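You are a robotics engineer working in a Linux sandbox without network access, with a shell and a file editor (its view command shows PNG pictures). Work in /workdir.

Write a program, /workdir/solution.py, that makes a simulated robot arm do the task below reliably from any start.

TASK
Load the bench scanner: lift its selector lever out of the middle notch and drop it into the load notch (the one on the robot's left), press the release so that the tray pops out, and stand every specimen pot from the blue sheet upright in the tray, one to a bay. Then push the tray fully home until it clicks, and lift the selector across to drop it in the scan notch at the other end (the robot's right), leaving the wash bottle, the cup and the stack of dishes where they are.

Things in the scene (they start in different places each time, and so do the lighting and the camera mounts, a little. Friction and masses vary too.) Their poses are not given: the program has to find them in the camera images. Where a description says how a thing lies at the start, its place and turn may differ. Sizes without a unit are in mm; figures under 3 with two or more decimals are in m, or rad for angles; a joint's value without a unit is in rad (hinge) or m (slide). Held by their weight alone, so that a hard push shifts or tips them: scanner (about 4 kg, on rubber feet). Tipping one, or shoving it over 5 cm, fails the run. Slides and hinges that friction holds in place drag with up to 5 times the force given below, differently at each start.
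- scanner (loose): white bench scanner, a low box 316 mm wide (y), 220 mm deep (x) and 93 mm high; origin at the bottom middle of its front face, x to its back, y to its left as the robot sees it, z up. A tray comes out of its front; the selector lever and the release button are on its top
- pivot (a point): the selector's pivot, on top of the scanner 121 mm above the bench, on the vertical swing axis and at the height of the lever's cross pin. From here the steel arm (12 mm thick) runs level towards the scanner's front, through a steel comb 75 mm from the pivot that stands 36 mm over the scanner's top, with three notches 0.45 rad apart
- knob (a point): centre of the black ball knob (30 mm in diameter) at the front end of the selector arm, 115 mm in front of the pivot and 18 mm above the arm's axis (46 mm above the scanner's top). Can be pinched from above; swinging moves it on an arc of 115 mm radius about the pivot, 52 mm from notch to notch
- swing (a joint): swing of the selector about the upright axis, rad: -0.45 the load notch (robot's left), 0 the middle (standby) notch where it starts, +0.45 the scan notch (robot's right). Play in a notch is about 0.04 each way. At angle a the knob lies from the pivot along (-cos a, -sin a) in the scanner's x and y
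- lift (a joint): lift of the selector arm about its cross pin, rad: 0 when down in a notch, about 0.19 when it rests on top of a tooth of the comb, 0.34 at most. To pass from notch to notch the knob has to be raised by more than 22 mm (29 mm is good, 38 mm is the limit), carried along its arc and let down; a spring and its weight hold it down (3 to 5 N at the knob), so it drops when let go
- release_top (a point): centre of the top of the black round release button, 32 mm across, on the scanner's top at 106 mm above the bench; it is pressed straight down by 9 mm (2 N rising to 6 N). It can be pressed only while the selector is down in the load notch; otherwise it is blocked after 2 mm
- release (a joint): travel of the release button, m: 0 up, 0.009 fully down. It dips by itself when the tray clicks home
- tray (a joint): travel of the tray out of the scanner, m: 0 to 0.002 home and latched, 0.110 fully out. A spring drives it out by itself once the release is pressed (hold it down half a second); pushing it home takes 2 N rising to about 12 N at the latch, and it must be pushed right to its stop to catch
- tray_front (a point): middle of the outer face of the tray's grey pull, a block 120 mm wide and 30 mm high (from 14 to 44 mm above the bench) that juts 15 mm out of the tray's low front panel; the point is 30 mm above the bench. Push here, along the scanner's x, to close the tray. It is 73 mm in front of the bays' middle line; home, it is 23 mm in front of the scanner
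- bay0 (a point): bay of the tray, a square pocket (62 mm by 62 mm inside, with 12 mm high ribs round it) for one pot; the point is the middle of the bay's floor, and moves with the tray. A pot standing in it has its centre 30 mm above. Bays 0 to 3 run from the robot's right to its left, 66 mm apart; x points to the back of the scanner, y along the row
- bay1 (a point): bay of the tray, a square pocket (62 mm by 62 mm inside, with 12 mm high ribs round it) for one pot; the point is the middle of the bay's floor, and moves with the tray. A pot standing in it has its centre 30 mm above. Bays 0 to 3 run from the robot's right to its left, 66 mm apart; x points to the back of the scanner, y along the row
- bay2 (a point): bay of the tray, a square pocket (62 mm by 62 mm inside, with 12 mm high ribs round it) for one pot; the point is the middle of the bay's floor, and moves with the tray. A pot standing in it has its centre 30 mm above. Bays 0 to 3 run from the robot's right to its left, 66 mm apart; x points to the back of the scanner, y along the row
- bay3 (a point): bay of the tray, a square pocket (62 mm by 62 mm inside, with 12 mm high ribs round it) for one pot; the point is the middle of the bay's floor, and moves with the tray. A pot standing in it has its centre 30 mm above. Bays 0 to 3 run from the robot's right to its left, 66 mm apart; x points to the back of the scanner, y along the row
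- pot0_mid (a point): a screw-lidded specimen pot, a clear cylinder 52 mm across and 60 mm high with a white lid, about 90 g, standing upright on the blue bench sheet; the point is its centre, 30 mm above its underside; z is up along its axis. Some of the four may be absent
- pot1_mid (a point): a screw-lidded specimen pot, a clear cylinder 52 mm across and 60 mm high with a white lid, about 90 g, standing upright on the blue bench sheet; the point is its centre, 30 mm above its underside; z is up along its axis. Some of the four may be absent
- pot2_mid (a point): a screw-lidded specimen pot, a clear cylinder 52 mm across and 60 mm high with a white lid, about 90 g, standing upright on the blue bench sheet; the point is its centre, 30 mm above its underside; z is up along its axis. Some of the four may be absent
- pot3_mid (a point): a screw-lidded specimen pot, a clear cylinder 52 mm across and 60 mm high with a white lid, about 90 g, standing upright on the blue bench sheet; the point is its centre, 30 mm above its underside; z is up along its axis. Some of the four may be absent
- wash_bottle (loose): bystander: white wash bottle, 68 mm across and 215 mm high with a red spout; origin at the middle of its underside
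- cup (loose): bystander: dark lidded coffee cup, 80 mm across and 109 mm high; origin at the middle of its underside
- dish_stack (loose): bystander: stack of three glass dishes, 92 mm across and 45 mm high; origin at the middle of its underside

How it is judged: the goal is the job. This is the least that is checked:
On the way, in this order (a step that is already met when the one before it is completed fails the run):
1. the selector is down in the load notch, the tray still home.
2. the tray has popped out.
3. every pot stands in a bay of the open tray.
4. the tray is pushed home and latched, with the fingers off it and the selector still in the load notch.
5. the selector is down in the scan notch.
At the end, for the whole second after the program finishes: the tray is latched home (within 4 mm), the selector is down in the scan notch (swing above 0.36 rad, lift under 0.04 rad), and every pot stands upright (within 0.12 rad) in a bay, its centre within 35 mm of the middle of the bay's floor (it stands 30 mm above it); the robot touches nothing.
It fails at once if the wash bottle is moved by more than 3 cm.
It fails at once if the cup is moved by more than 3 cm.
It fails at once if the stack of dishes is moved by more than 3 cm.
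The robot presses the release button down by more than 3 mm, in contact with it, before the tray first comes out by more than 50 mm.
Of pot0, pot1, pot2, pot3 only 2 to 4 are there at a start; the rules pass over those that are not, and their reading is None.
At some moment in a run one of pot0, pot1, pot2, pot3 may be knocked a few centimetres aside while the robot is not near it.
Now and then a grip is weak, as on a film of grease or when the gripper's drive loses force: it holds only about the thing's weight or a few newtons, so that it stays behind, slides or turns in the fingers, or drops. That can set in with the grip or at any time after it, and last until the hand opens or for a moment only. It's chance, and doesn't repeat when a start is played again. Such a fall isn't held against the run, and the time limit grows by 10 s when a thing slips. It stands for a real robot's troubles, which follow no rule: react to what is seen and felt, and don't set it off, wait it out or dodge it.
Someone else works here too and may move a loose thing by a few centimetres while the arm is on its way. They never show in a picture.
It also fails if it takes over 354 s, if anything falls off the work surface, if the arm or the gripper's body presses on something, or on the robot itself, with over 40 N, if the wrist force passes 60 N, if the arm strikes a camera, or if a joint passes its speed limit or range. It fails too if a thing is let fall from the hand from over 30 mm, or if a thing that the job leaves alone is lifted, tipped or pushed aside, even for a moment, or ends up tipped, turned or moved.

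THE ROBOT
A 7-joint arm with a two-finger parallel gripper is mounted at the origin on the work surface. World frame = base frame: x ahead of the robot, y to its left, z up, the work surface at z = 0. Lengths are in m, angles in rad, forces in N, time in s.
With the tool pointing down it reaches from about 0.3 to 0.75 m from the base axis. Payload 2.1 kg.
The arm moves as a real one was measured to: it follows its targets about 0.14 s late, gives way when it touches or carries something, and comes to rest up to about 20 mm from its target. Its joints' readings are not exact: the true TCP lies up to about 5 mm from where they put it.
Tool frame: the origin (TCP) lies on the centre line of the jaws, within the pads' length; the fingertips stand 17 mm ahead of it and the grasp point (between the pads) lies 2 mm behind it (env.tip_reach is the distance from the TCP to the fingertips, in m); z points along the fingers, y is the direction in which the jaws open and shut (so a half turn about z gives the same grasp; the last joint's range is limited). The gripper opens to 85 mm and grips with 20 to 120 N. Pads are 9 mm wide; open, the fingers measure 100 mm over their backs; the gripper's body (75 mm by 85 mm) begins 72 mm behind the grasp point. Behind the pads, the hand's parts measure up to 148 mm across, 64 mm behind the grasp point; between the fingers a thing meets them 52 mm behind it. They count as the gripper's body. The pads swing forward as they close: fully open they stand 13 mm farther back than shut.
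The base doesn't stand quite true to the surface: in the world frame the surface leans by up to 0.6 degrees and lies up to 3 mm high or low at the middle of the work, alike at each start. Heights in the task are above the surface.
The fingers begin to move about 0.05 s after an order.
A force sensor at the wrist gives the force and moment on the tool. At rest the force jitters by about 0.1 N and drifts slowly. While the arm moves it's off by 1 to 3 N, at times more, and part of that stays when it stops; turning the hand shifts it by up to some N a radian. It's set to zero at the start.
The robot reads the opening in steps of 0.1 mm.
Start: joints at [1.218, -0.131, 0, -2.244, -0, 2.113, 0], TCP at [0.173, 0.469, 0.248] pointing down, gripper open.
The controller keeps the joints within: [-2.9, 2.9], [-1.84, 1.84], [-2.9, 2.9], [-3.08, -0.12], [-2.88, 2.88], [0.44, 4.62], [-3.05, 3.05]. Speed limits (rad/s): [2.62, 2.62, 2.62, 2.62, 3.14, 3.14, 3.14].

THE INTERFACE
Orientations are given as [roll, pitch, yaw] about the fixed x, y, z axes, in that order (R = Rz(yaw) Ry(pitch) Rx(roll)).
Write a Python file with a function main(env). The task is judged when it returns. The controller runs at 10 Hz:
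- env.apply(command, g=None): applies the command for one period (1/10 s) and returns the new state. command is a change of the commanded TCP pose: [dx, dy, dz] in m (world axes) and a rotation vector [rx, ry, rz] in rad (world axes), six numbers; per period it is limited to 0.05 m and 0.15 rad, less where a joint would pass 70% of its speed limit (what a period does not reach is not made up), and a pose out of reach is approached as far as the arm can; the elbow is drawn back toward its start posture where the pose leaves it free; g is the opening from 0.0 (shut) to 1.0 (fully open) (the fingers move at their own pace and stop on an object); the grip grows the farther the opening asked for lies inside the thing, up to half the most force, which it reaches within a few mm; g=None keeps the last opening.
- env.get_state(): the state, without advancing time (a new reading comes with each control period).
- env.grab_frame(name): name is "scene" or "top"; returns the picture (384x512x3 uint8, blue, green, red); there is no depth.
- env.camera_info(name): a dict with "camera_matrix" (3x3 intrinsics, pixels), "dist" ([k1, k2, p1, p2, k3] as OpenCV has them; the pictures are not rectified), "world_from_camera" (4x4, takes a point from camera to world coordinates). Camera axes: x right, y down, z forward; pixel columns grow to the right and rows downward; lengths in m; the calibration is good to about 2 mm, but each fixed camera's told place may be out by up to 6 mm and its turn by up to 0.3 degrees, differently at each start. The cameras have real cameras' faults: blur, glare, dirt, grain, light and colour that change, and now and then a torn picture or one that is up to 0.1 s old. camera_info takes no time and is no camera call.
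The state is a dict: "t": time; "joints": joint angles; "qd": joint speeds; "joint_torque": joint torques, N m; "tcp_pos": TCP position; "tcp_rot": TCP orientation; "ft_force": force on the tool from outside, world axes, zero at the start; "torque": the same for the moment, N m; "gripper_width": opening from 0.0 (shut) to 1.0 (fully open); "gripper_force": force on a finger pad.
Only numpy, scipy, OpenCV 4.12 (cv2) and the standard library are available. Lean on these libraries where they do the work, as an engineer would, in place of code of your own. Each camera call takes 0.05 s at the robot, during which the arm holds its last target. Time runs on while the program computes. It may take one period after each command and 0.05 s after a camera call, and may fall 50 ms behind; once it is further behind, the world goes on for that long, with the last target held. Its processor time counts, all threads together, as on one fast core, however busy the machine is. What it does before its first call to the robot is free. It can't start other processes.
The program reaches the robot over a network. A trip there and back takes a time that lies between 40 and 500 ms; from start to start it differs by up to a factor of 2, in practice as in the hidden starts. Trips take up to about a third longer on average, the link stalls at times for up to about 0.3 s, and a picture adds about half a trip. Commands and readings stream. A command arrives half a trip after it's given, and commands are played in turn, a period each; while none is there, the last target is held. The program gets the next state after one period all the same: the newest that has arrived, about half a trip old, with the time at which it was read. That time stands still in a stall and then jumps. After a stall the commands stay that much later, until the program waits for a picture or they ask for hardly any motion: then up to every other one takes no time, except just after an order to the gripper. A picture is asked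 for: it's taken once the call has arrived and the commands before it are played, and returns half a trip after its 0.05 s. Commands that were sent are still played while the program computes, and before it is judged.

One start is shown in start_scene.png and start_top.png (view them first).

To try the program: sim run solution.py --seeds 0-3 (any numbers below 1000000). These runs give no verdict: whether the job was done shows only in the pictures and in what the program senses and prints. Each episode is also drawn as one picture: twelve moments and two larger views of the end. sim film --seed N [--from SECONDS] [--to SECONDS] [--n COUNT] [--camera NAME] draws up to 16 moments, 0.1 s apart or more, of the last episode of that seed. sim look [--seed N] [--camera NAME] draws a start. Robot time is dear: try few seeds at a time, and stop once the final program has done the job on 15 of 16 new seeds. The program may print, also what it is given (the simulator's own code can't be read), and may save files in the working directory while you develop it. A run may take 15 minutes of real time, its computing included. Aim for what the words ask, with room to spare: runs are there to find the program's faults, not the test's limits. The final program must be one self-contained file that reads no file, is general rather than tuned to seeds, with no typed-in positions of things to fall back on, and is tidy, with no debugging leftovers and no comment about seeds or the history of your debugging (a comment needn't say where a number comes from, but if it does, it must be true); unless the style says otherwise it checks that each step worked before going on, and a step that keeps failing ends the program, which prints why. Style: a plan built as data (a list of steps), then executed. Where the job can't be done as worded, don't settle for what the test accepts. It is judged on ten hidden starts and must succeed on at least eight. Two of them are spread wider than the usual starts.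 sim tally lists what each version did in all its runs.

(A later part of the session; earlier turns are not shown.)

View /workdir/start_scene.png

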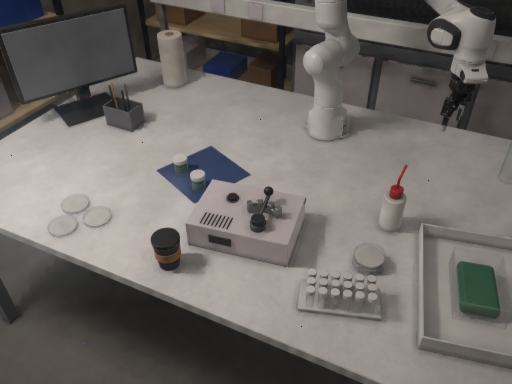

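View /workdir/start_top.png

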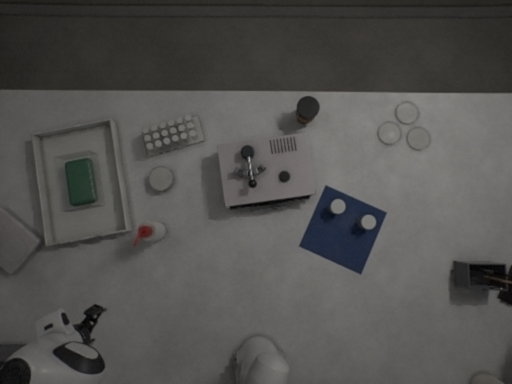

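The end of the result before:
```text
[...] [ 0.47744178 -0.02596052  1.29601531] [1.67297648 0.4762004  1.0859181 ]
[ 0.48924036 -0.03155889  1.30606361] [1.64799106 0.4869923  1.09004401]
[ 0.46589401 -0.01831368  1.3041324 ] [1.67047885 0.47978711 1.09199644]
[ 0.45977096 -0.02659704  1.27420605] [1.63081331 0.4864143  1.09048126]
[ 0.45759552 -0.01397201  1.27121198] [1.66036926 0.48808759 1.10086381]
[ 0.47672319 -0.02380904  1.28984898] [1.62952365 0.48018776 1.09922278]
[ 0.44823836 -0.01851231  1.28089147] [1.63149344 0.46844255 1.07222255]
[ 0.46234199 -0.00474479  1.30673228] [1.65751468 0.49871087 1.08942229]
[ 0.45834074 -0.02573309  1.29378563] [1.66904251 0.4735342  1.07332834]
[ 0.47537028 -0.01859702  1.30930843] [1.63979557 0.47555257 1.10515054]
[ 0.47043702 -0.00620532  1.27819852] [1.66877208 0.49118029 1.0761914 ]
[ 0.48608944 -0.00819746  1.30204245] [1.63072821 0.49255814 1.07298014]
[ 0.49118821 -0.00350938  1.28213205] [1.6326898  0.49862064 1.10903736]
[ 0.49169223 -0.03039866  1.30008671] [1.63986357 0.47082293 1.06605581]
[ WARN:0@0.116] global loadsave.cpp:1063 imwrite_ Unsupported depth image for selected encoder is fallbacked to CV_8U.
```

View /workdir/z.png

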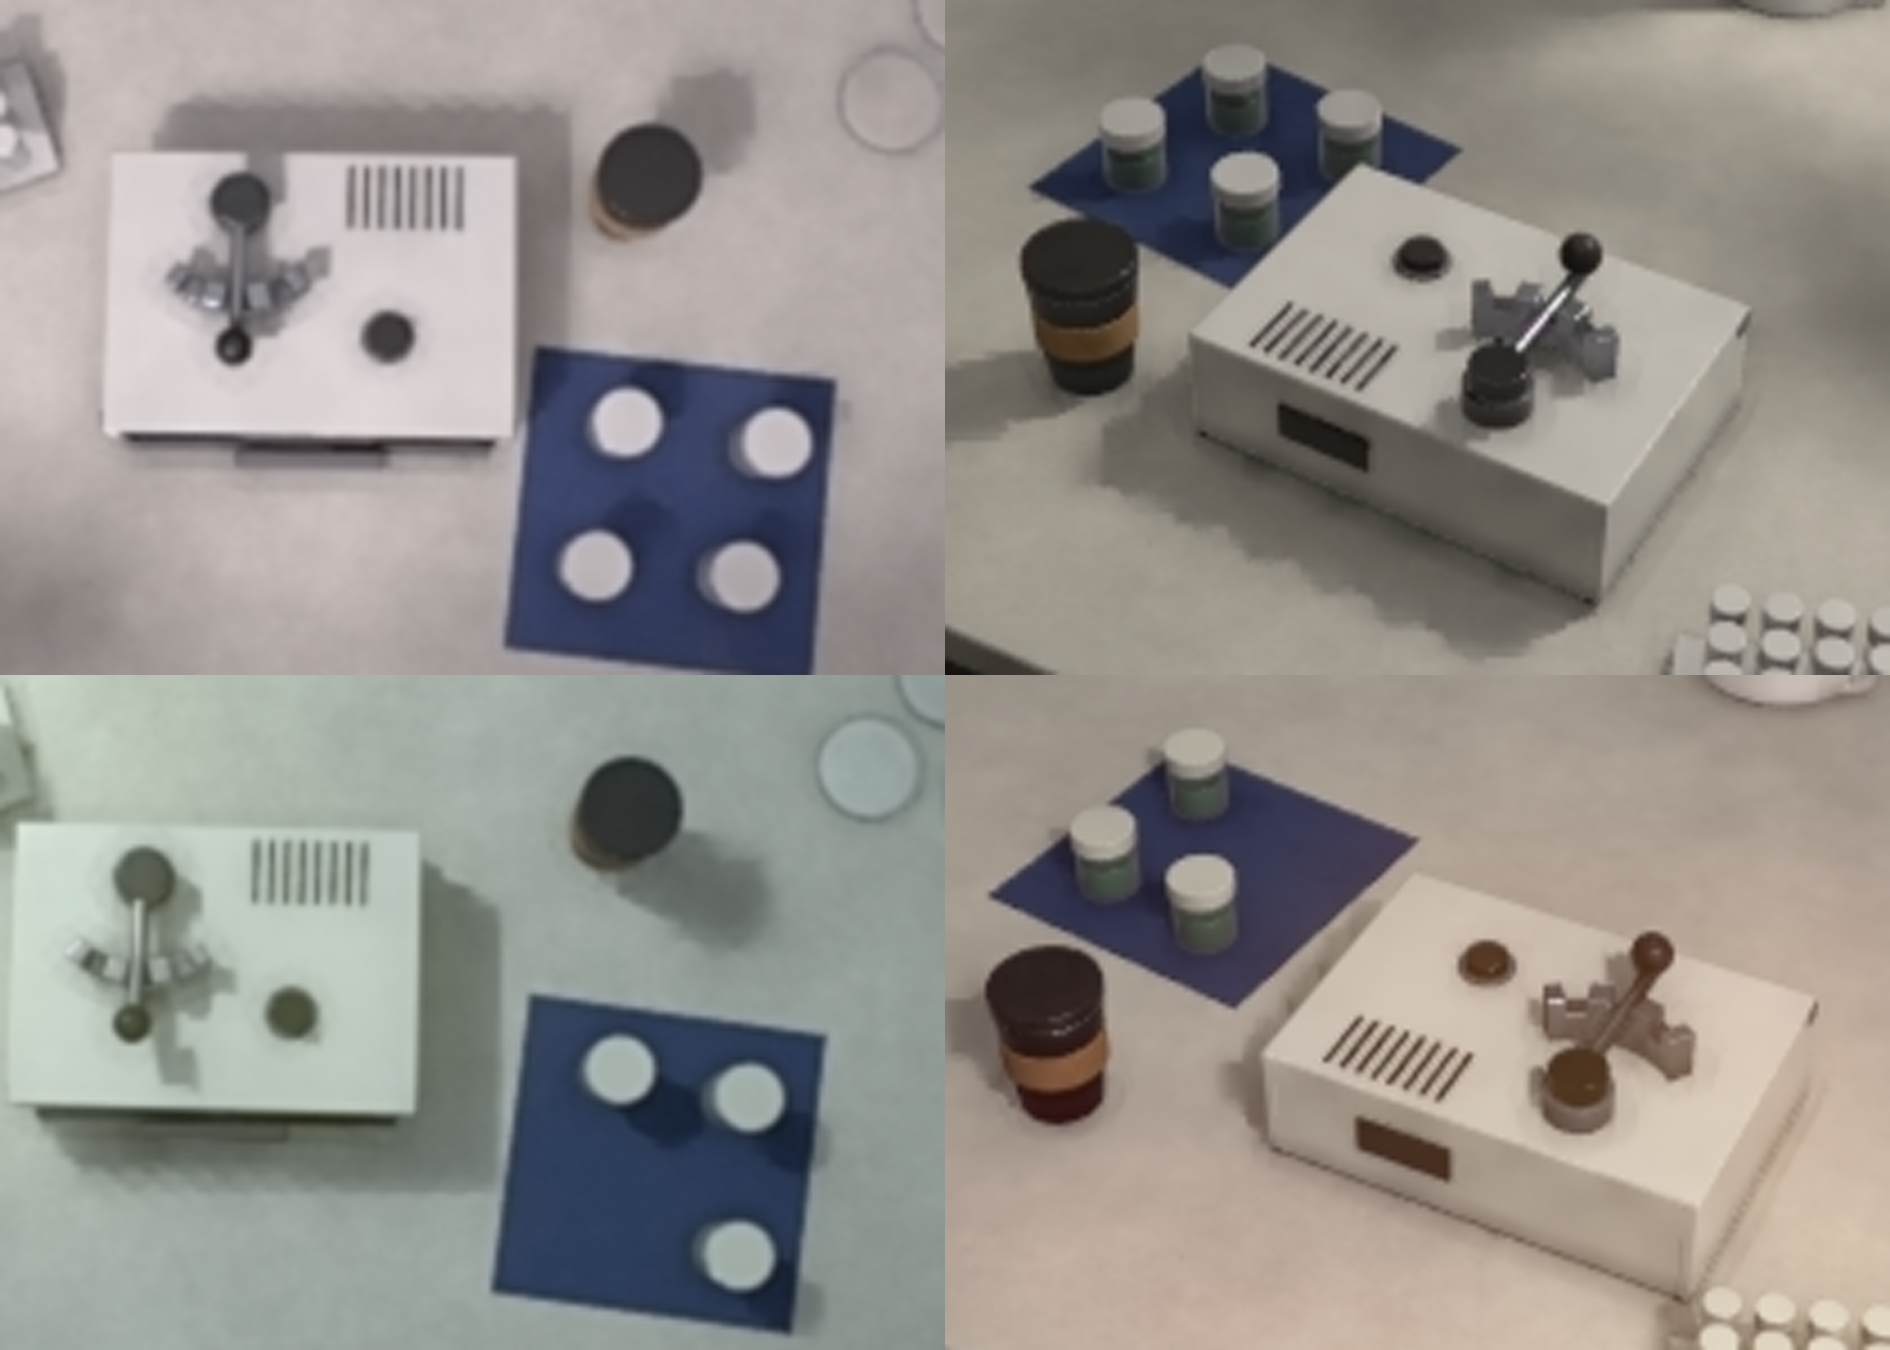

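```bash
cd /workdir; cat > geo.py <<'E'
import pickle,glob,cv2,numpy as np
from scipy.ndimage import map_coordinates
from scipy.optimize import minimize
fs=sorted(glob.glob('data/cap*'))
D=[pickle.load(open(f,'rb')) for f in fs]
def proj(info,P):
    T=info['world_from_camera'];K=info['camera_matrix'];k=info['dist']
    c=(P-T[:3,3])@T[:3,:3]; n=c[...,:2]/c[...,2:]; r2=(n**2).sum(-1,keepdims=True)
    return n*(1+k[0]*r2+k[1]*r2**2)*K[0,0]+K[:2,2]
def W(pose,P):
    c,s=np.cos(pose[2]),np.sin(pose[2]);P=np.asarray(P,float)
    return np.stack([pose[0]+c*P[...,0]-s*P[...,1],pose[1]+s*P[...,0]+c*P[...,1],P[...,2]],-1)
def rect(img,info,pose,z,xs,ys):
    X,Y=np.meshgrid(xs,ys,indexing='ij');uv=proj(info,W(pose,np.stack([X,Y,0*X+z],-1))).astype('f4')
    return cv2.remap(img.astype('f4'),uv[...,0],uv[...,1],cv2.INTER_CUBIC)
def gray(d,n): return np.mean(d['img'][n],(0,3)).astype('f4')
if __name__=='__main__':
    g=gray(D[10],'top');info=D[10]['info']['top']
    def back(info,uv,z):
        T=info['world_from_camera'];n=cv2.undistortPoints(np.array([[uv]],float),info['camera_matrix'],info['dist'])[0,0]
        r=T[:3,:3]@[*n,1];return T[:3,3]+r*(z-T[2,3])/r[2]
    C=np.array([back(info,(190+(u+.5)/4.5-.5,110+(v+.5)/4.5-.5),.093) for u,v in[(105,432),(512,438),(516,157),(111,153)]])
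    print(C,np.linalg.norm(C-np.roll(C,1,0),axis=1))
    e=C[0]-C[1]+C[3]-C[2];yaw=np.arctan2(e[1],e[0])-np.pi/2
    o=C.mean(0)[:2]-.11*np.array([np.cos(yaw),np.sin(yaw)]);p0=[*o,yaw]
    xs=np.arange(0.01,.215,.002);ys=np.arange(-.15,.15,.002)
    Tm=rect(g,info,p0,.093,xs,ys)
    poses=[];acc=[];acc2=[]
    for d in D:
        g=gray(d,'top');info=d['info']['top'];best=(-1,)
        for a in np.arange(-.6,.6,.03):
            X=np.arange(.2,1.,.002);Y=np.arange(-.7,.7,.002)
            r=cv2.matchTemplate(rect(g,info,[0,0,a],.093,X,Y),Tm,cv2.TM_CCOEFF_NORMED);i,j=np.unravel_index(r.argmax(),r.shape)
            if r.max()>best[0]: best=(r.max(),[*W([0,0,a],[X[i]-xs[0],Y[j]-ys[0],0])[:2],a])
        f=lambda p:-np.corrcoef(rect(g,info,p,.093,xs,ys).ravel(),Tm.ravel())[0,1]
        r=minimize(f,best[1],method='Nelder-Mead',options=dict(initial_simplex=np.array(best[1])+np.vstack([np.zeros(3),np.diag([.002,.002,.02])]),xatol=1e-5))
        print(r.x,r.fun);poses.append(r.x)
        a=rect(g,info,r.x,.093,np.arange(.25,-.05,-.00033333),np.arange(.2,-.2,-.00033333));acc.append(a/np.median(a))
    np.save('poses0.npy',poses)
    cv2.imwrite('z.png',np.clip(np.mean(acc,0)*200,0,255).astype('u1'))
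E
python3 geo.py
```

View /workdir/z.png

```text
[[ 0.55141089  0.16395373  0.093     ]
 [ 0.53681292 -0.1464932   0.093     ]
 [ 0.75463938 -0.15948331  0.093     ]
 [ 0.7701152   0.15588394  0.093     ]] [0.21885314 0.31078995 0.21821345 0.31574674]
[ 0.58951016  0.01497344 -0.00227815] -0.9042372538325854
[0.58493554 0.09293365 0.21839952] -0.9829482418195441
[ 0.56465387 -0.0177649   0.12112995] -0.9116376587530569
[ 0.51850949  0.04850433 -0.00298589] -0.8719922038663174
[ 0.59619894  0.07752271 -0.1192485 ] -0.9519784714799082
[ 0.48595052  0.02818114 -0.22223609] -0.877680031279803
[0.52010982 0.124131   0.47957455] -0.9186440749474106
[0.53117166 0.07675156 0.38882314] -0.8850801051899027
[ 0.5891908   0.08114674 -0.13007648] -0.8190756371160229
[0.58393443 0.08742721 0.13899646] -0.8672274246315219
[ 0.54337148  0.00874555 -0.04801985] -0.9999998896686705
[ 0.45593521  0.11250631 -0.02680221] -0.8642746014977365
[ 0.57949119  0.09411234 -0.17241283] -0.8021531001904126
[ 0.60452114  0.08592431 -0.13030545] -0.8930582865238739
[0.59672628 0.04682241 0.18525852] -0.8544474099902585
[ 0.52572558  0.03901178 -0.40237859] -0.8452584646887218
```

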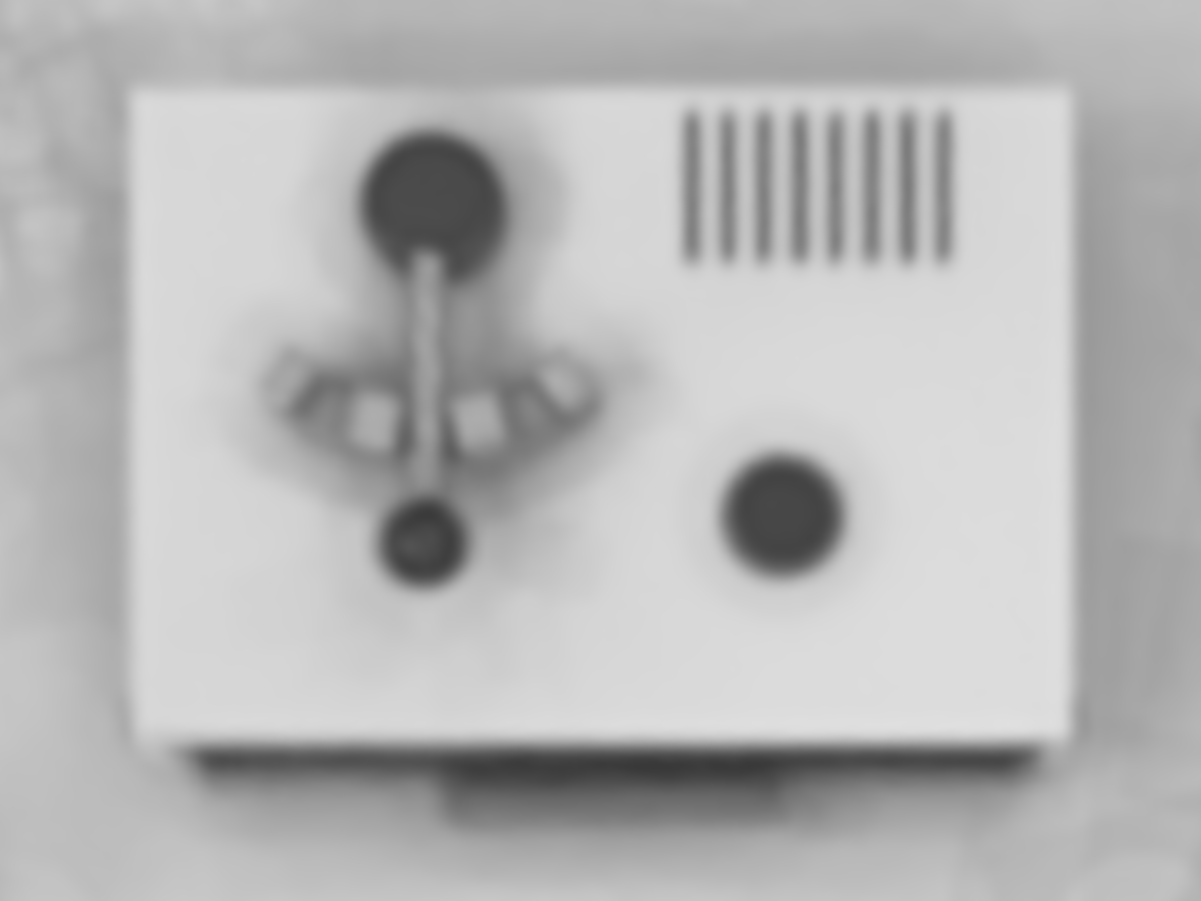

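```bash
cd /workdir; cat > e1.py <<'E'
import numpy as np, pickle, cv2
from scipy.spatial.transform import Rotation as R
def main(env):
    s=env.get_state(); p=np.array(s['tcp_pos']); r=R.from_euler('xyz',s['tcp_rot']); L=[]
    def step(P,Rr,g=None):
        nonlocal p,r
        s=env.apply([*(P-p),*(Rr*r.inv()).as_rotvec()],g); p=np.array(P);r=Rr
        L.append([s['t'],*p,*s['tcp_pos'],*s['ft_force'],*(R.from_euler('xyz',s['tcp_rot'])*r.inv()).as_rotvec(),s['gripper_width'],s['gripper_force']]);return s
    def go(P,yaw,T,hold,g=None):
        p0,r0=p.copy(),r;d=(R.from_euler('xyz',[np.pi,0,yaw])*r0.inv()).as_rotvec()
        for i in range(1,T+1):
            u=i/T;u=u*u*(3-2*u);step(p0+(np.array(P)-p0)*u,R.from_rotvec(d*u)*r0,g)
        for i in range(hold): step(p,r)
    go([.2,.45,.32],1.218,8,0); go([.42,0,.3],1.57,25,15,0); go([.42,0,.07],1.57,15,20)
    for ax in range(2):
        for sg in(1,-1):
            for i in range(30): step(p+sg*np.eye(3)[ax]*.0007,r)
            go(p,1.57,1,10)
    f0=env.get_state()['ft_force'][2]
    for i in range(100):
        s=step(p-[0,0,.001],r)
        if s['ft_force'][2]-f0>15:break
    go(p,1.57,1,10); go(p+[0,0,.04],1.57,30,10)
    go([.42,0,.2],0,20,15,1)
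    np.save('e1.npy',L)
E
sim run e1.py --seeds 0; cat > pl.py <<'E'
import numpy as np,sys
import matplotlib; matplotlib.use('Agg'); import matplotlib.pyplot as P
L=np.load(sys.argv[1]);f,a=P.subplots(5,1,figsize=(18,14),sharex=True);t=L[:,0]
a[0].plot(t,L[:,1:4]);a[0].plot(t,L[:,4:7],'--');a[1].plot(t,1e3*(L[:,4:7]-L[:,1:4]),'.-');a[1].set_ylim(-25,25);a[2].plot(t,L[:,7:10]);a[3].plot(t,L[:,10:13]);a[3].set_ylim(-.08,.08);a[4].plot(t,L[:,13])
for x in a:x.grid()
if len(sys.argv)>2:a[0].set_xlim(float(sys.argv[2]),float(sys.argv[3]))
P.tight_layout();P.savefig('z.png')
E
python3 pl.py e1.npy
```

```text
seed 0: ran (42.35 s)
  peaks (forces smoothed over 0.04 s; joint_speed as a share of its limit): {'wrist_N': 22.11, 'joint_speed': 0.37}
seed 0 drawn, picture: /workdir/pics/film_17_0.png
1 run
Traceback (most recent call last):
  File "/workdir/pl.py", line 2, in <module>
    import matplotlib; matplotlib.use('Agg'); import matplotlib.pyplot as P
    ^^^^^^^^^^^^^^^^^
ModuleNotFoundError: No module named 'matplotlib'
```

```bash
cd /workdir; python3 -c "
import numpy as np
np.set_printoptions(precision=1,suppress=True,linewidth=200)
L=np.load('e1.npy')
for i,l in enumerate(L):
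  if i%3==0: print('%.1f'%l[0],l[1:4]*1e3,(l[4:7]-l[1:4])*1e3,l[7:10],l[10:13]*1e3,'%.2f'%l[13])
"
```

View /workdir/pics/film_17_0.png

```text
0.0 [173.8 468.  251.1] [-1.2  0.8 -3.1] [0. 0. 0.] [-0.  0. -0.] 1.00
0.3 [186.3 459.4 284. ] [-13.7   9.4 -36. ] [-0.1 -0.  -0.1] [-0.4  0.1 -0.1] 1.00
0.6 [198.8 450.8 316.9] [-16.8  14.4 -51.9] [-1.   0.5 -0.6] [-3.3  3.4 -9.5] 1.00
0.9 [204.  441.8 319.6] [ -7.9  14.4 -15.5] [-0.2 -0.6  0.3] [  4.2   4.3 -18.6] 1.00
1.2 [222.9 403.2 317.9] [-22.1  47.9  -2.7] [-0.4  0.4 -0.2] [  6.    5.1 -44.2] 0.64
1.5 [253.2 341.3 315.2] [-33.8  86.3  -2.5] [-0.   1.5 -0. ] [ -2.3  13.3 -68.7] 0.11
1.8 [290.3 265.3 311.8] [-36.   99.8   0.4] [-1.1  1.3 -1. ] [ -5.5  13.2 -83.3] 0.00
2.1 [329.7 184.7 308.2] [-43.1 113.9   2.5] [-1.   0.4 -0.3] [ -4.6  12.2 -97.9] 0.00
2.4 [366.8 108.7 304.8] [-35.4  95.5   1.8] [-0.9  0.6  0.1] [ -0.3  11.3 -86.7] 0.00
2.7 [397.1  46.8 302.1] [-32.4  82.3   0.7] [-1.4  1.1 -0.7] [  5.4  11.5 -77.7] 0.00
3.0 [416.    8.2 300.4] [-30.   53.1  -1.7] [-3.5 -1.7  0.1] [ 16.8  15.8 -52.2] 0.00
3.3 [420.   0. 300.] [-16.1  17.2   0.4] [-1.5 -1.7  0. ] [ 24.    2.  -21.2] 0.00
3.6 [420.   0. 300.] [-6.7 -1.  -2.4] [-2.4  0.  -0.2] [ 3.2  1.2 -7.9] 0.00
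3.9 [420.   0. 300.] [-6.  -0.6 -2.2] [-2.3  0.2 -0.3] [-7.6  1.8 -3.8] 0.00
4.2 [420.   0. 300.] [-6.1 -1.2 -1.6] [-2.4  0.2 -0.1] [-8.6  1.7 -4.1] 0.00
4.5 [420.   0. 300.] [-5.9 -1.4 -1.6] [-2.4  0.2 -0.3] [-9.8  2.4 -4.4] 0.00
4.8 [420.    0.  297.1] [-5.9 -1.5  1.2] [-2.5  0.2 -0.3] [-10.8   3.1  -4.6] 0.00
5.1 [420.    0.  259.7] [-5.2 -1.7 38.3] [-3.1  0.1 -0.2] [-11.5   2.6  -4.7] 0.00
5.4 [420.    0.  196.5] [-0.7 -1.6 78.3] [-3.   1.  -0.5] [-11.9  -1.9  -4.2] 0.00
5.7 [420.    0.  129.6] [-0.3 -1.  84.1] [-1.8 -1.3  1.1] [-11.6  -0.6  -3. ] 0.00
6.0 [420.    0.   81.2] [-1.6 -0.3 64.9] [-2.1  0.8  0.7] [-9.3 -0.  -2.4] 0.00
6.3 [420.   0.  70.] [-2.2 -0.2 27.6] [-3.7 -0.5 -0.4] [-9.1  3.7 -2.4] 0.00
6.6 [420.   0.  70.] [-2.7 -1.  -1.8] [-2.6 -0.1 -0.7] [-13.5  12.5  -2.3] 0.00
6.9 [420.   0.  70.] [-2.5 -1.3 -2.1] [-2.7  0.3 -0.1] [-13.5  11.7  -2.6] 0.00
7.2 [420.   0.  70.] [-2.5 -1.3 -2.1] [-2.7  0.4 -0. ] [-13.4  11.7  -2.6] 0.00
7.5 [420.   0.  70.] [-2.5 -1.3 -2.1] [-2.6  0.4 -0.2] [-13.3  11.7  -2.6] 0.00
7.8 [420.   0.  70.] [-2.5 -1.3 -2.1] [-2.5  0.4 -0.1] [-13.3  11.7  -2.6] 0.00
8.1 [420.   0.  70.] [-2.5 -1.3 -2.1] [-2.4  0.4 -0. ] [-13.2  11.6  -2.6] 0.00
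8.4 [421.4   0.   70. ] [-3.9 -1.2 -2.1] [-2.5  0.3 -0.1] [-13.2  11.6  -2.6] 0.00
8.7 [423.5   0.   70. ] [-5.8 -1.2 -2. ] [-2.5  0.2  0.1] [-12.9  11.1  -2.6] 0.00
9.0 [425.6   0.   70. ] [-7.3 -1.1 -1.7] [-2.6  0.1  0.1] [-12.5   9.8  -2.6] 0.00
9.3 [427.7   0.   70. ] [-7.6 -1.1 -0.6] [-2.5 -0.  -0.1] [-12.2   6.6  -2.7] 0.00
9.6 [429.8   0.   70. ] [-7.7 -1.1  0.5] [-2.2 -0.1  0.2] [-12.    3.2  -2.7] 0.00
9.9 [431.9   0.   70. ] [-7.8 -1.1  1.5] [-2.6  0.1 -0.1] [-11.9   0.3  -2.7] 0.00
10.2 [434.   0.  70.] [-7.7 -1.1  1.4] [-2.7  0.2 -0.1] [-12.   -0.7  -2.7] 0.00
10.5 [436.1   0.   70. ] [-7.4 -1.2  1.2] [-2.5  0.1 -0.1] [-12.3  -1.6  -2.8] 0.00
10.8 [438.2   0.   70. ] [-7.3 -1.2  1.2] [-2.7 -0.1  0.1] [-12.4  -2.7  -2.8] 0.00
11.1 [440.3   0.   70. ] [-7.  -1.3  1.1] [-2.8 -0.2 -0.3] [-12.6  -3.8  -2.8] 0.00
11.4 [441.   0.  70.] [-5.7 -1.3  1. ] [-2.8 -0.  -0.3] [-12.7  -4.8  -2.8] 0.00
11.7 [441.   0.  70.] [-4.  -1.3  0.8] [-2.5  0.1 -0. ] [-12.8  -5.2  -2.8] 0.00
12.0 [441.   0.  70.] [-4.  -1.3  0.7] [-2.4  0.2 -0.1] [-12.8  -5.   -2.8] 0.00
12.3 [441.   0.  70.] [-4.  -1.3  0.7] [-2.4  0.2 -0.2] [-12.8  -5.   -2.9] 0.00
12.6 [438.9   0.   70. ] [-1.9 -1.3  0.7] [-2.3  0.1 -0.1] [-12.7  -5.   -2.9] 0.00
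12.9 [436.8   0.   70. ] [ 0.2 -1.3  0.7] [-2.4  0.3 -0.1] [-12.7  -5.   -2.9] 0.00
13.2 [434.7   0.   70. ] [ 2.3 -1.3  0.7] [-2.4  0.2 -0.1] [-12.6  -5.   -2.8] 0.00
13.5 [432.6   0.   70. ] [ 4.4 -1.3  0.7] [-2.5  0.2 -0.1] [-12.6  -5.   -2.8] 0.00
13.8 [430.5   0.   70. ] [ 5.9 -1.3  0.3] [-2.5 -0.1  0.1] [-12.6  -3.9  -2.8] 0.00
14.1 [428.4   0.   70. ] [ 5.9 -1.2 -1. ] [-2.5  0.3  0.2] [-12.5  -0.3  -2.8] 0.00
14.4 [426.3   0.   70. ] [ 6.2 -1.2 -2. ] [-2.4 -0.1 -0. ] [-12.5   2.7  -2.7] 0.00
14.7 [424.2   0.   70. ] [ 6.5 -1.2 -3.1] [-2.4  0.  -0.1] [-12.5   5.8  -2.7] 0.00
15.0 [422.1   0.   70. ] [ 6.4 -1.2 -4.4] [-2.6 -0.1 -0.3] [-12.5   9.7  -2.6] 0.00
15.3 [420.   0.  70.] [ 6.7 -1.2 -5.4] [-2.5 -0.  -0.1] [-12.5  12.8  -2.6] 0.00
15.6 [420.   0.  70.] [ 4.6 -1.2 -6.6] [-1.9 -0.1  0.1] [-12.5  16.3  -2.5] 0.00
15.9 [420.   0.  70.] [ 4.2 -1.2 -6.9] [-2.2  0.1 -0.1] [-12.5  17.1  -2.5] 0.00
16.2 [420.   0.  70.] [ 4.2 -1.2 -6.9] [-2.2  0.2 -0. ] [-12.5  17.1  -2.5] 0.00
16.5 [420.    0.7  70. ] [ 4.2 -1.9 -6.9] [-2.2  0.1 -0.1] [-12.5  17.1  -2.5] 0.00
16.8 [420.    2.8  70. ] [ 4.2 -3.7 -6.9] [-2.2  0.2 -0. ] [-12.4  17.1  -2. ] 0.00
17.1 [420.    4.9  70. ] [ 4.2 -4.3 -6.9] [-2.1  0.1  0.3] [-12.4  17.    1.7] 0.00
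17.4 [420.   7.  70.] [ 4.2 -4.8 -6.9] [-2.3 -0.2 -0.1] [-12.   17.    4.7] 0.00
17.7 [420.    9.1  70. ] [ 4.1 -5.3 -6.9] [-2.9 -0.1 -0.3] [-11.6  17.    7.6] 0.00
18.0 [420.   11.2  70. ] [ 4.1 -5.8 -6.9] [-2.7  0.3 -0.1] [-11.2  17.   10.3] 0.00
18.3 [420.   13.3  70. ] [ 4.1 -6.4 -6.9] [-2.4 -0.2  0.1] [-10.8  17.   13.1] 0.00
18.6 [420.   15.4  70. ] [ 4.1 -7.  -6.9] [-2.6  0.1  0. ] [-10.4  17.   15.7] 0.00
18.9 [420.   17.5  70. ] [ 4.1 -7.9 -6.9] [-2.3 -0.  -0.1] [-10.  17.  18.] 0.00
19.2 [420.   19.6  70. ] [ 4.  -8.6 -6.9] [-2.7  0.2  0.1] [-9.7 17.  20.5] 0.00
19.5 [420.  21.  70.] [ 4.  -8.5 -6.9] [-2.5 -0.1 -0.1] [-9.7 16.9 20.6] 0.00
19.8 [420.  21.  70.] [ 3.9 -6.5 -6.9] [-2.5  0.1 -0. ] [-9.7 16.9 20.7] 0.00
20.1 [420.  21.  70.] [ 3.9 -6.2 -6.9] [-2.6  0.1  0.1] [-9.7 16.9 20.9] 0.00
20.4 [420.  21.  70.] [ 3.9 -6.1 -6.9] [-2.6  0.2  0.1] [-9.7 16.9 20.9] 0.00
20.7 [420.   19.6  70. ] [ 3.9 -4.5 -6.9] [-2.5  0.1  0. ] [-9.8 16.9 21.1] 0.00
21.0 [420.   17.5  70. ] [ 3.9 -2.3 -6.9] [-2.5 -0.   0.1] [-9.7 16.9 21.1] 0.00
21.3 [420.   15.4  70. ] [ 3.9 -0.2 -6.9] [-2.6  0.1 -0. ] [-9.6 16.9 20.8] 0.00
21.6 [420.   13.3  70. ] [ 3.9  1.7 -6.9] [-2.5  0.2 -0.1] [-9.4 16.9 20.3] 0.00
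21.9 [420.   11.2  70. ] [ 3.9  2.3 -6.9] [-2.5  0.   0. ] [-9.5 16.9 16.7] 0.00
22.1 [420.    9.1  70. ] [ 4.   3.1 -6.9] [-2.6  0.3 -0.2] [-9.5 16.9 13.7] 0.00
22.5 [420.   7.  70.] [ 4.   3.6 -6.9] [-2.5  0.4  0.1] [-9.6 16.9  9.8] 0.00
22.8 [420.    4.9  70. ] [ 4.1  4.5 -6.9] [-2.5  0.4 -0.2] [-9.6 17.   7.1] 0.00
23.1 [420.    2.8  70. ] [ 4.1  5.1 -6.9] [-2.6  0.2  0.1] [-9.6 17.   3.7] 0.00
23.4 [420.    0.7  70. ] [ 4.1  5.5 -6.9] [-2.5  0.3  0. ] [-9.6 17.  -0.5] 0.00
23.7 [420.   0.  70.] [ 4.1  4.4 -6.9] [-2.9  0.2 -0.2] [-9.6 17.  -2.3] 0.00
24.0 [420.   0.  70.] [ 4.2  2.2 -6.9] [-2.6  0.2 -0.1] [-9.5 17.1 -2.7] 0.00
24.3 [420.   0.  70.] [ 4.2  2.  -6.9] [-2.4  0.3 -0.2] [-9.5 17.1 -2.8] 0.00
24.6 [420.   0.  70.] [ 4.2  1.9 -6.9] [-2.3  0.4 -0.2] [-9.5 17.1 -2.8] 0.00
24.9 [420.   0.  67.] [ 4.1  1.7 -3.9] [-2.6  0.4 -0.2] [-9.5 17.1 -3. ] 0.00
25.2 [420.   0.  64.] [ 3.3  1.6 -1.6] [-2.3  0.2 -0. ] [-9.5 17.1 -3. ] 0.00
25.5 [420.   0.  61.] [2.4 1.6 0.4] [-2.1  0.4  0.1] [-9.3 15.1 -3. ] 0.00
25.8 [420.   0.  58.] [1.6 1.5 2.4] [-2.4  0.4  0.3] [-9.2 12.9 -3. ] 0.00
26.1 [420.   0.  55.] [0.8 1.4 4.5] [-2.4  0.1  0.5] [-9.1 11.2 -3. ] 0.00
26.4 [420.   0.  52.] [0.5 1.4 7. ] [-2.3 -0.1  0.1] [-9.   9.4 -3. ] 0.00
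26.7 [420.   0.  49.] [-0.1  1.4  7.8] [-2.6  0.1 -0. ] [-8.9  8.1 -3. ] 0.00
26.9 [420.   0.  46.] [-0.1  1.3  8.6] [-2.5  0.3 -0.1] [-8.8  8.2 -3. ] 0.00
27.3 [420.   0.  43.] [-0.1  1.2  7.8] [-2.1  0.2 -0.2] [-8.8  8.4 -3. ] 0.00
27.6 [420.   0.  40.] [-0.1  1.2  7.8] [-2.5  0.6  0.3] [-8.7  8.3 -3.1] 0.00
27.9 [420.   0.  37.] [-0.2  1.2  7.6] [-2.2 -0.1  0. ] [-8.6  8.3 -3.1] 0.00
28.2 [420.   0.  34.] [-0.2  1.1  7.7] [-2.6  0.1  0. ] [-8.6  8.3 -3.1] 0.00
28.4 [420.   0.  31.] [-0.3  1.1  8.5] [-2.7  0.2  0.4] [-8.5  8.3 -3.1] 0.00
28.8 [420.   0.  28.] [-0.4  1.1  7.6] [-2.3  0.2  0.2] [-8.4  8.2 -3.1] 0.00
29.1 [420.   0.  25.] [-0.5  1.   8. ] [-2.3  0.1  0.3] [-8.4  8.2 -3.1] 0.00
29.4 [420.   0.  22.] [-0.7  1.   7.6] [-2.7  0.   0.2] [-8.3  8.1 -3.1] 0.00
29.7 [420.   0.  19.] [-0.9  1.   7.7] [-2.4  0.2 -0.4] [-8.2  8.  -3.1] 0.00
30.0 [420.   0.  16.] [-1.1  1.   7.7] [-2.4  0.6 -0.1] [-8.1  8.  -3.1] 0.00
30.1 [420.   0.  13.] [-1.2  1.   9.1] [-2.6  0.1  0.4] [-8.1  8.  -3.1] 0.00
30.6 [420.   0.  10.] [-1.6  0.9  7.6] [-2.2  0.   0.2] [-8.   7.9 -3.1] 0.00
30.9 [420.   0.   7.] [-1.9  0.9  7.6] [-3.1  0.   4.3] [-7.9  7.8 -3.1] 0.00
31.2 [420.   0.   4.] [-1.8  0.9 10.6] [-5.9  0.3  8.9] [-7.9  7.4 -3. ] -0.00
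31.5 [420.   0.   1.] [-1.8  0.9 13.6] [-5.9  0.3  8.8] [-7.9  7.4 -2.9] -0.00
31.8 [420.   0.  -2.] [-1.8  0.9 16.6] [-6.3  0.3  9.8] [-7.9  7.4 -2.9] -0.00
32.1 [420.   0.  -5.] [-1.8  0.9 19.5] [-7.8  0.2 14.1] [-7.9  6.8 -2.9] -0.00
32.4 [420.   0.  -6.] [-1.8  0.9 20.5] [-9.1  0.2 18. ] [-7.9  6.3 -2.9] -0.00
32.7 [420.   0.  -6.] [-1.8  0.9 20.5] [-10.2   0.1  20.8] [-7.8  5.9 -2.9] -0.00
33.0 [420.   0.  -6.] [-1.8  0.9 20.5] [-10.3   0.   20.9] [-7.8  5.9 -2.9] -0.00
33.3 [420.   0.  -6.] [-1.8  0.9 20.5] [-10.2  -0.1  21. ] [-7.8  5.9 -2.9] -0.00
33.6 [420.    0.   -4.9] [-1.8  0.9 19.3] [-10.1  -0.   20.9] [-7.8  5.9 -2.9] -0.00
33.9 [420.    0.   -1.8] [-1.8  0.9 16.3] [-10.1  -0.   20.9] [-7.8  5.9 -2.9] -0.00
34.2 [420.    0.    2.6] [-1.8  0.9 11.8] [-10.3   0.1  21. ] [-7.8  5.9 -2.9] -0.00
34.4 [420.    0.    8.1] [-1.8  0.9  6.4] [-10.2   0.   20.5] [-7.8  5.8 -2.9] -0.00
34.8 [420.   0.  14.] [-1.8  0.9  0.5] [-9.5  0.1 16.8] [-7.8  5.7 -2.9] -0.00
35.1 [420.    0.   19.9] [-1.7  0.9 -5.3] [-8.4  0.1 11.9] [-7.8  5.6 -2.9] -0.00
35.4 [420.    0.   25.4] [ -1.7   0.9 -10.7] [-6.3  0.2  6.4] [-7.9  5.7 -2.9] -0.00
35.7 [420.    0.   29.8] [ -1.6   0.9 -15.1] [-2.6  0.   0.1] [-7.9  5.6 -3. ] -0.00
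36.0 [420.    0.   32.9] [  1.    0.7 -15.3] [-2.3  0.1  0.4] [-7.8 -0.9 -3.6] 0.00
36.3 [420.   0.  34.] [  1.8   0.6 -12.1] [-2.3  0.1 -0.3] [-7.8 -2.4 -3.7] 0.00
36.6 [420.   0.  34.] [ 2.1  0.6 -9.3] [-2.4  0.3 -0.1] [-7.9 -2.7 -3.7] 0.00
36.9 [420.   0.  34.] [ 2.2  0.6 -8.8] [-2.5  0.2  0. ] [-7.9 -2.7 -3.7] 0.00
37.2 [420.   0.  34.] [ 2.2  0.6 -8.8] [-2.4  0.2 -0.1] [-7.9 -2.6 -3.7] 0.00
37.5 [420.    0.   38.6] [  2.2   0.6 -13.5] [-2.5  0.2 -0. ] [-8.  -2.5 40.2] 0.00
37.8 [420.    0.   59.9] [  1.8   0.1 -33.7] [-2.6  0.4 -0.1] [ -7.3  -0.1 234.1] 0.35
38.1 [420.    0.   92.4] [  2.1  -0.3 -52.8] [-1.2 -0.1  1.4] [ -6.4   4.  402.6] 0.84
38.4 [420.    0.  129.4] [  3.5  -0.5 -56.3] [ 0.1 -0.9  0.5] [ -6.6   4.8 449.8] 1.00
38.7 [420.    0.  164.1] [  3.7  -1.2 -55.7] [ 4.  -1.2 -0.9] [ -7.4   4.8 457.1] 1.00
39.0 [420.    0.  189.9] [  3.6  -2.  -44.6] [ 4.6 -2.3  0.5] [ -9.8   4.1 364.3] 1.00
39.3 [420.   0. 200.] [  3.4  -2.2 -24.4] [ 4.7 -4.  -0.2] [-10.7   1.9 182.3] 1.00
39.6 [420.   0. 200.] [ 3.3 -2.6 -9.2] [ 6.1 -4.5  0.8] [-11.1  -0.4  42.6] 1.00
39.9 [420.   0. 200.] [ 3.  -2.6 -8.4] [ 5.6 -5.1  0.1] [-11.2  -0.1  24.7] 1.00
40.2 [420.   0. 200.] [ 3.  -2.6 -8.4] [ 5.5 -5.1 -0.1] [-11.2  -0.   22.6] 1.00
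40.5 [420.   0. 200.] [ 3.  -2.6 -8.4] [ 5.5 -5.2  0.1] [-11.2  -0.   21.8] 1.00
40.8 [420.   0. 200.] [ 3.  -2.6 -8.4] [ 5.5 -5.1 -0. ] [-11.2  -0.1  21. ] 1.00
```

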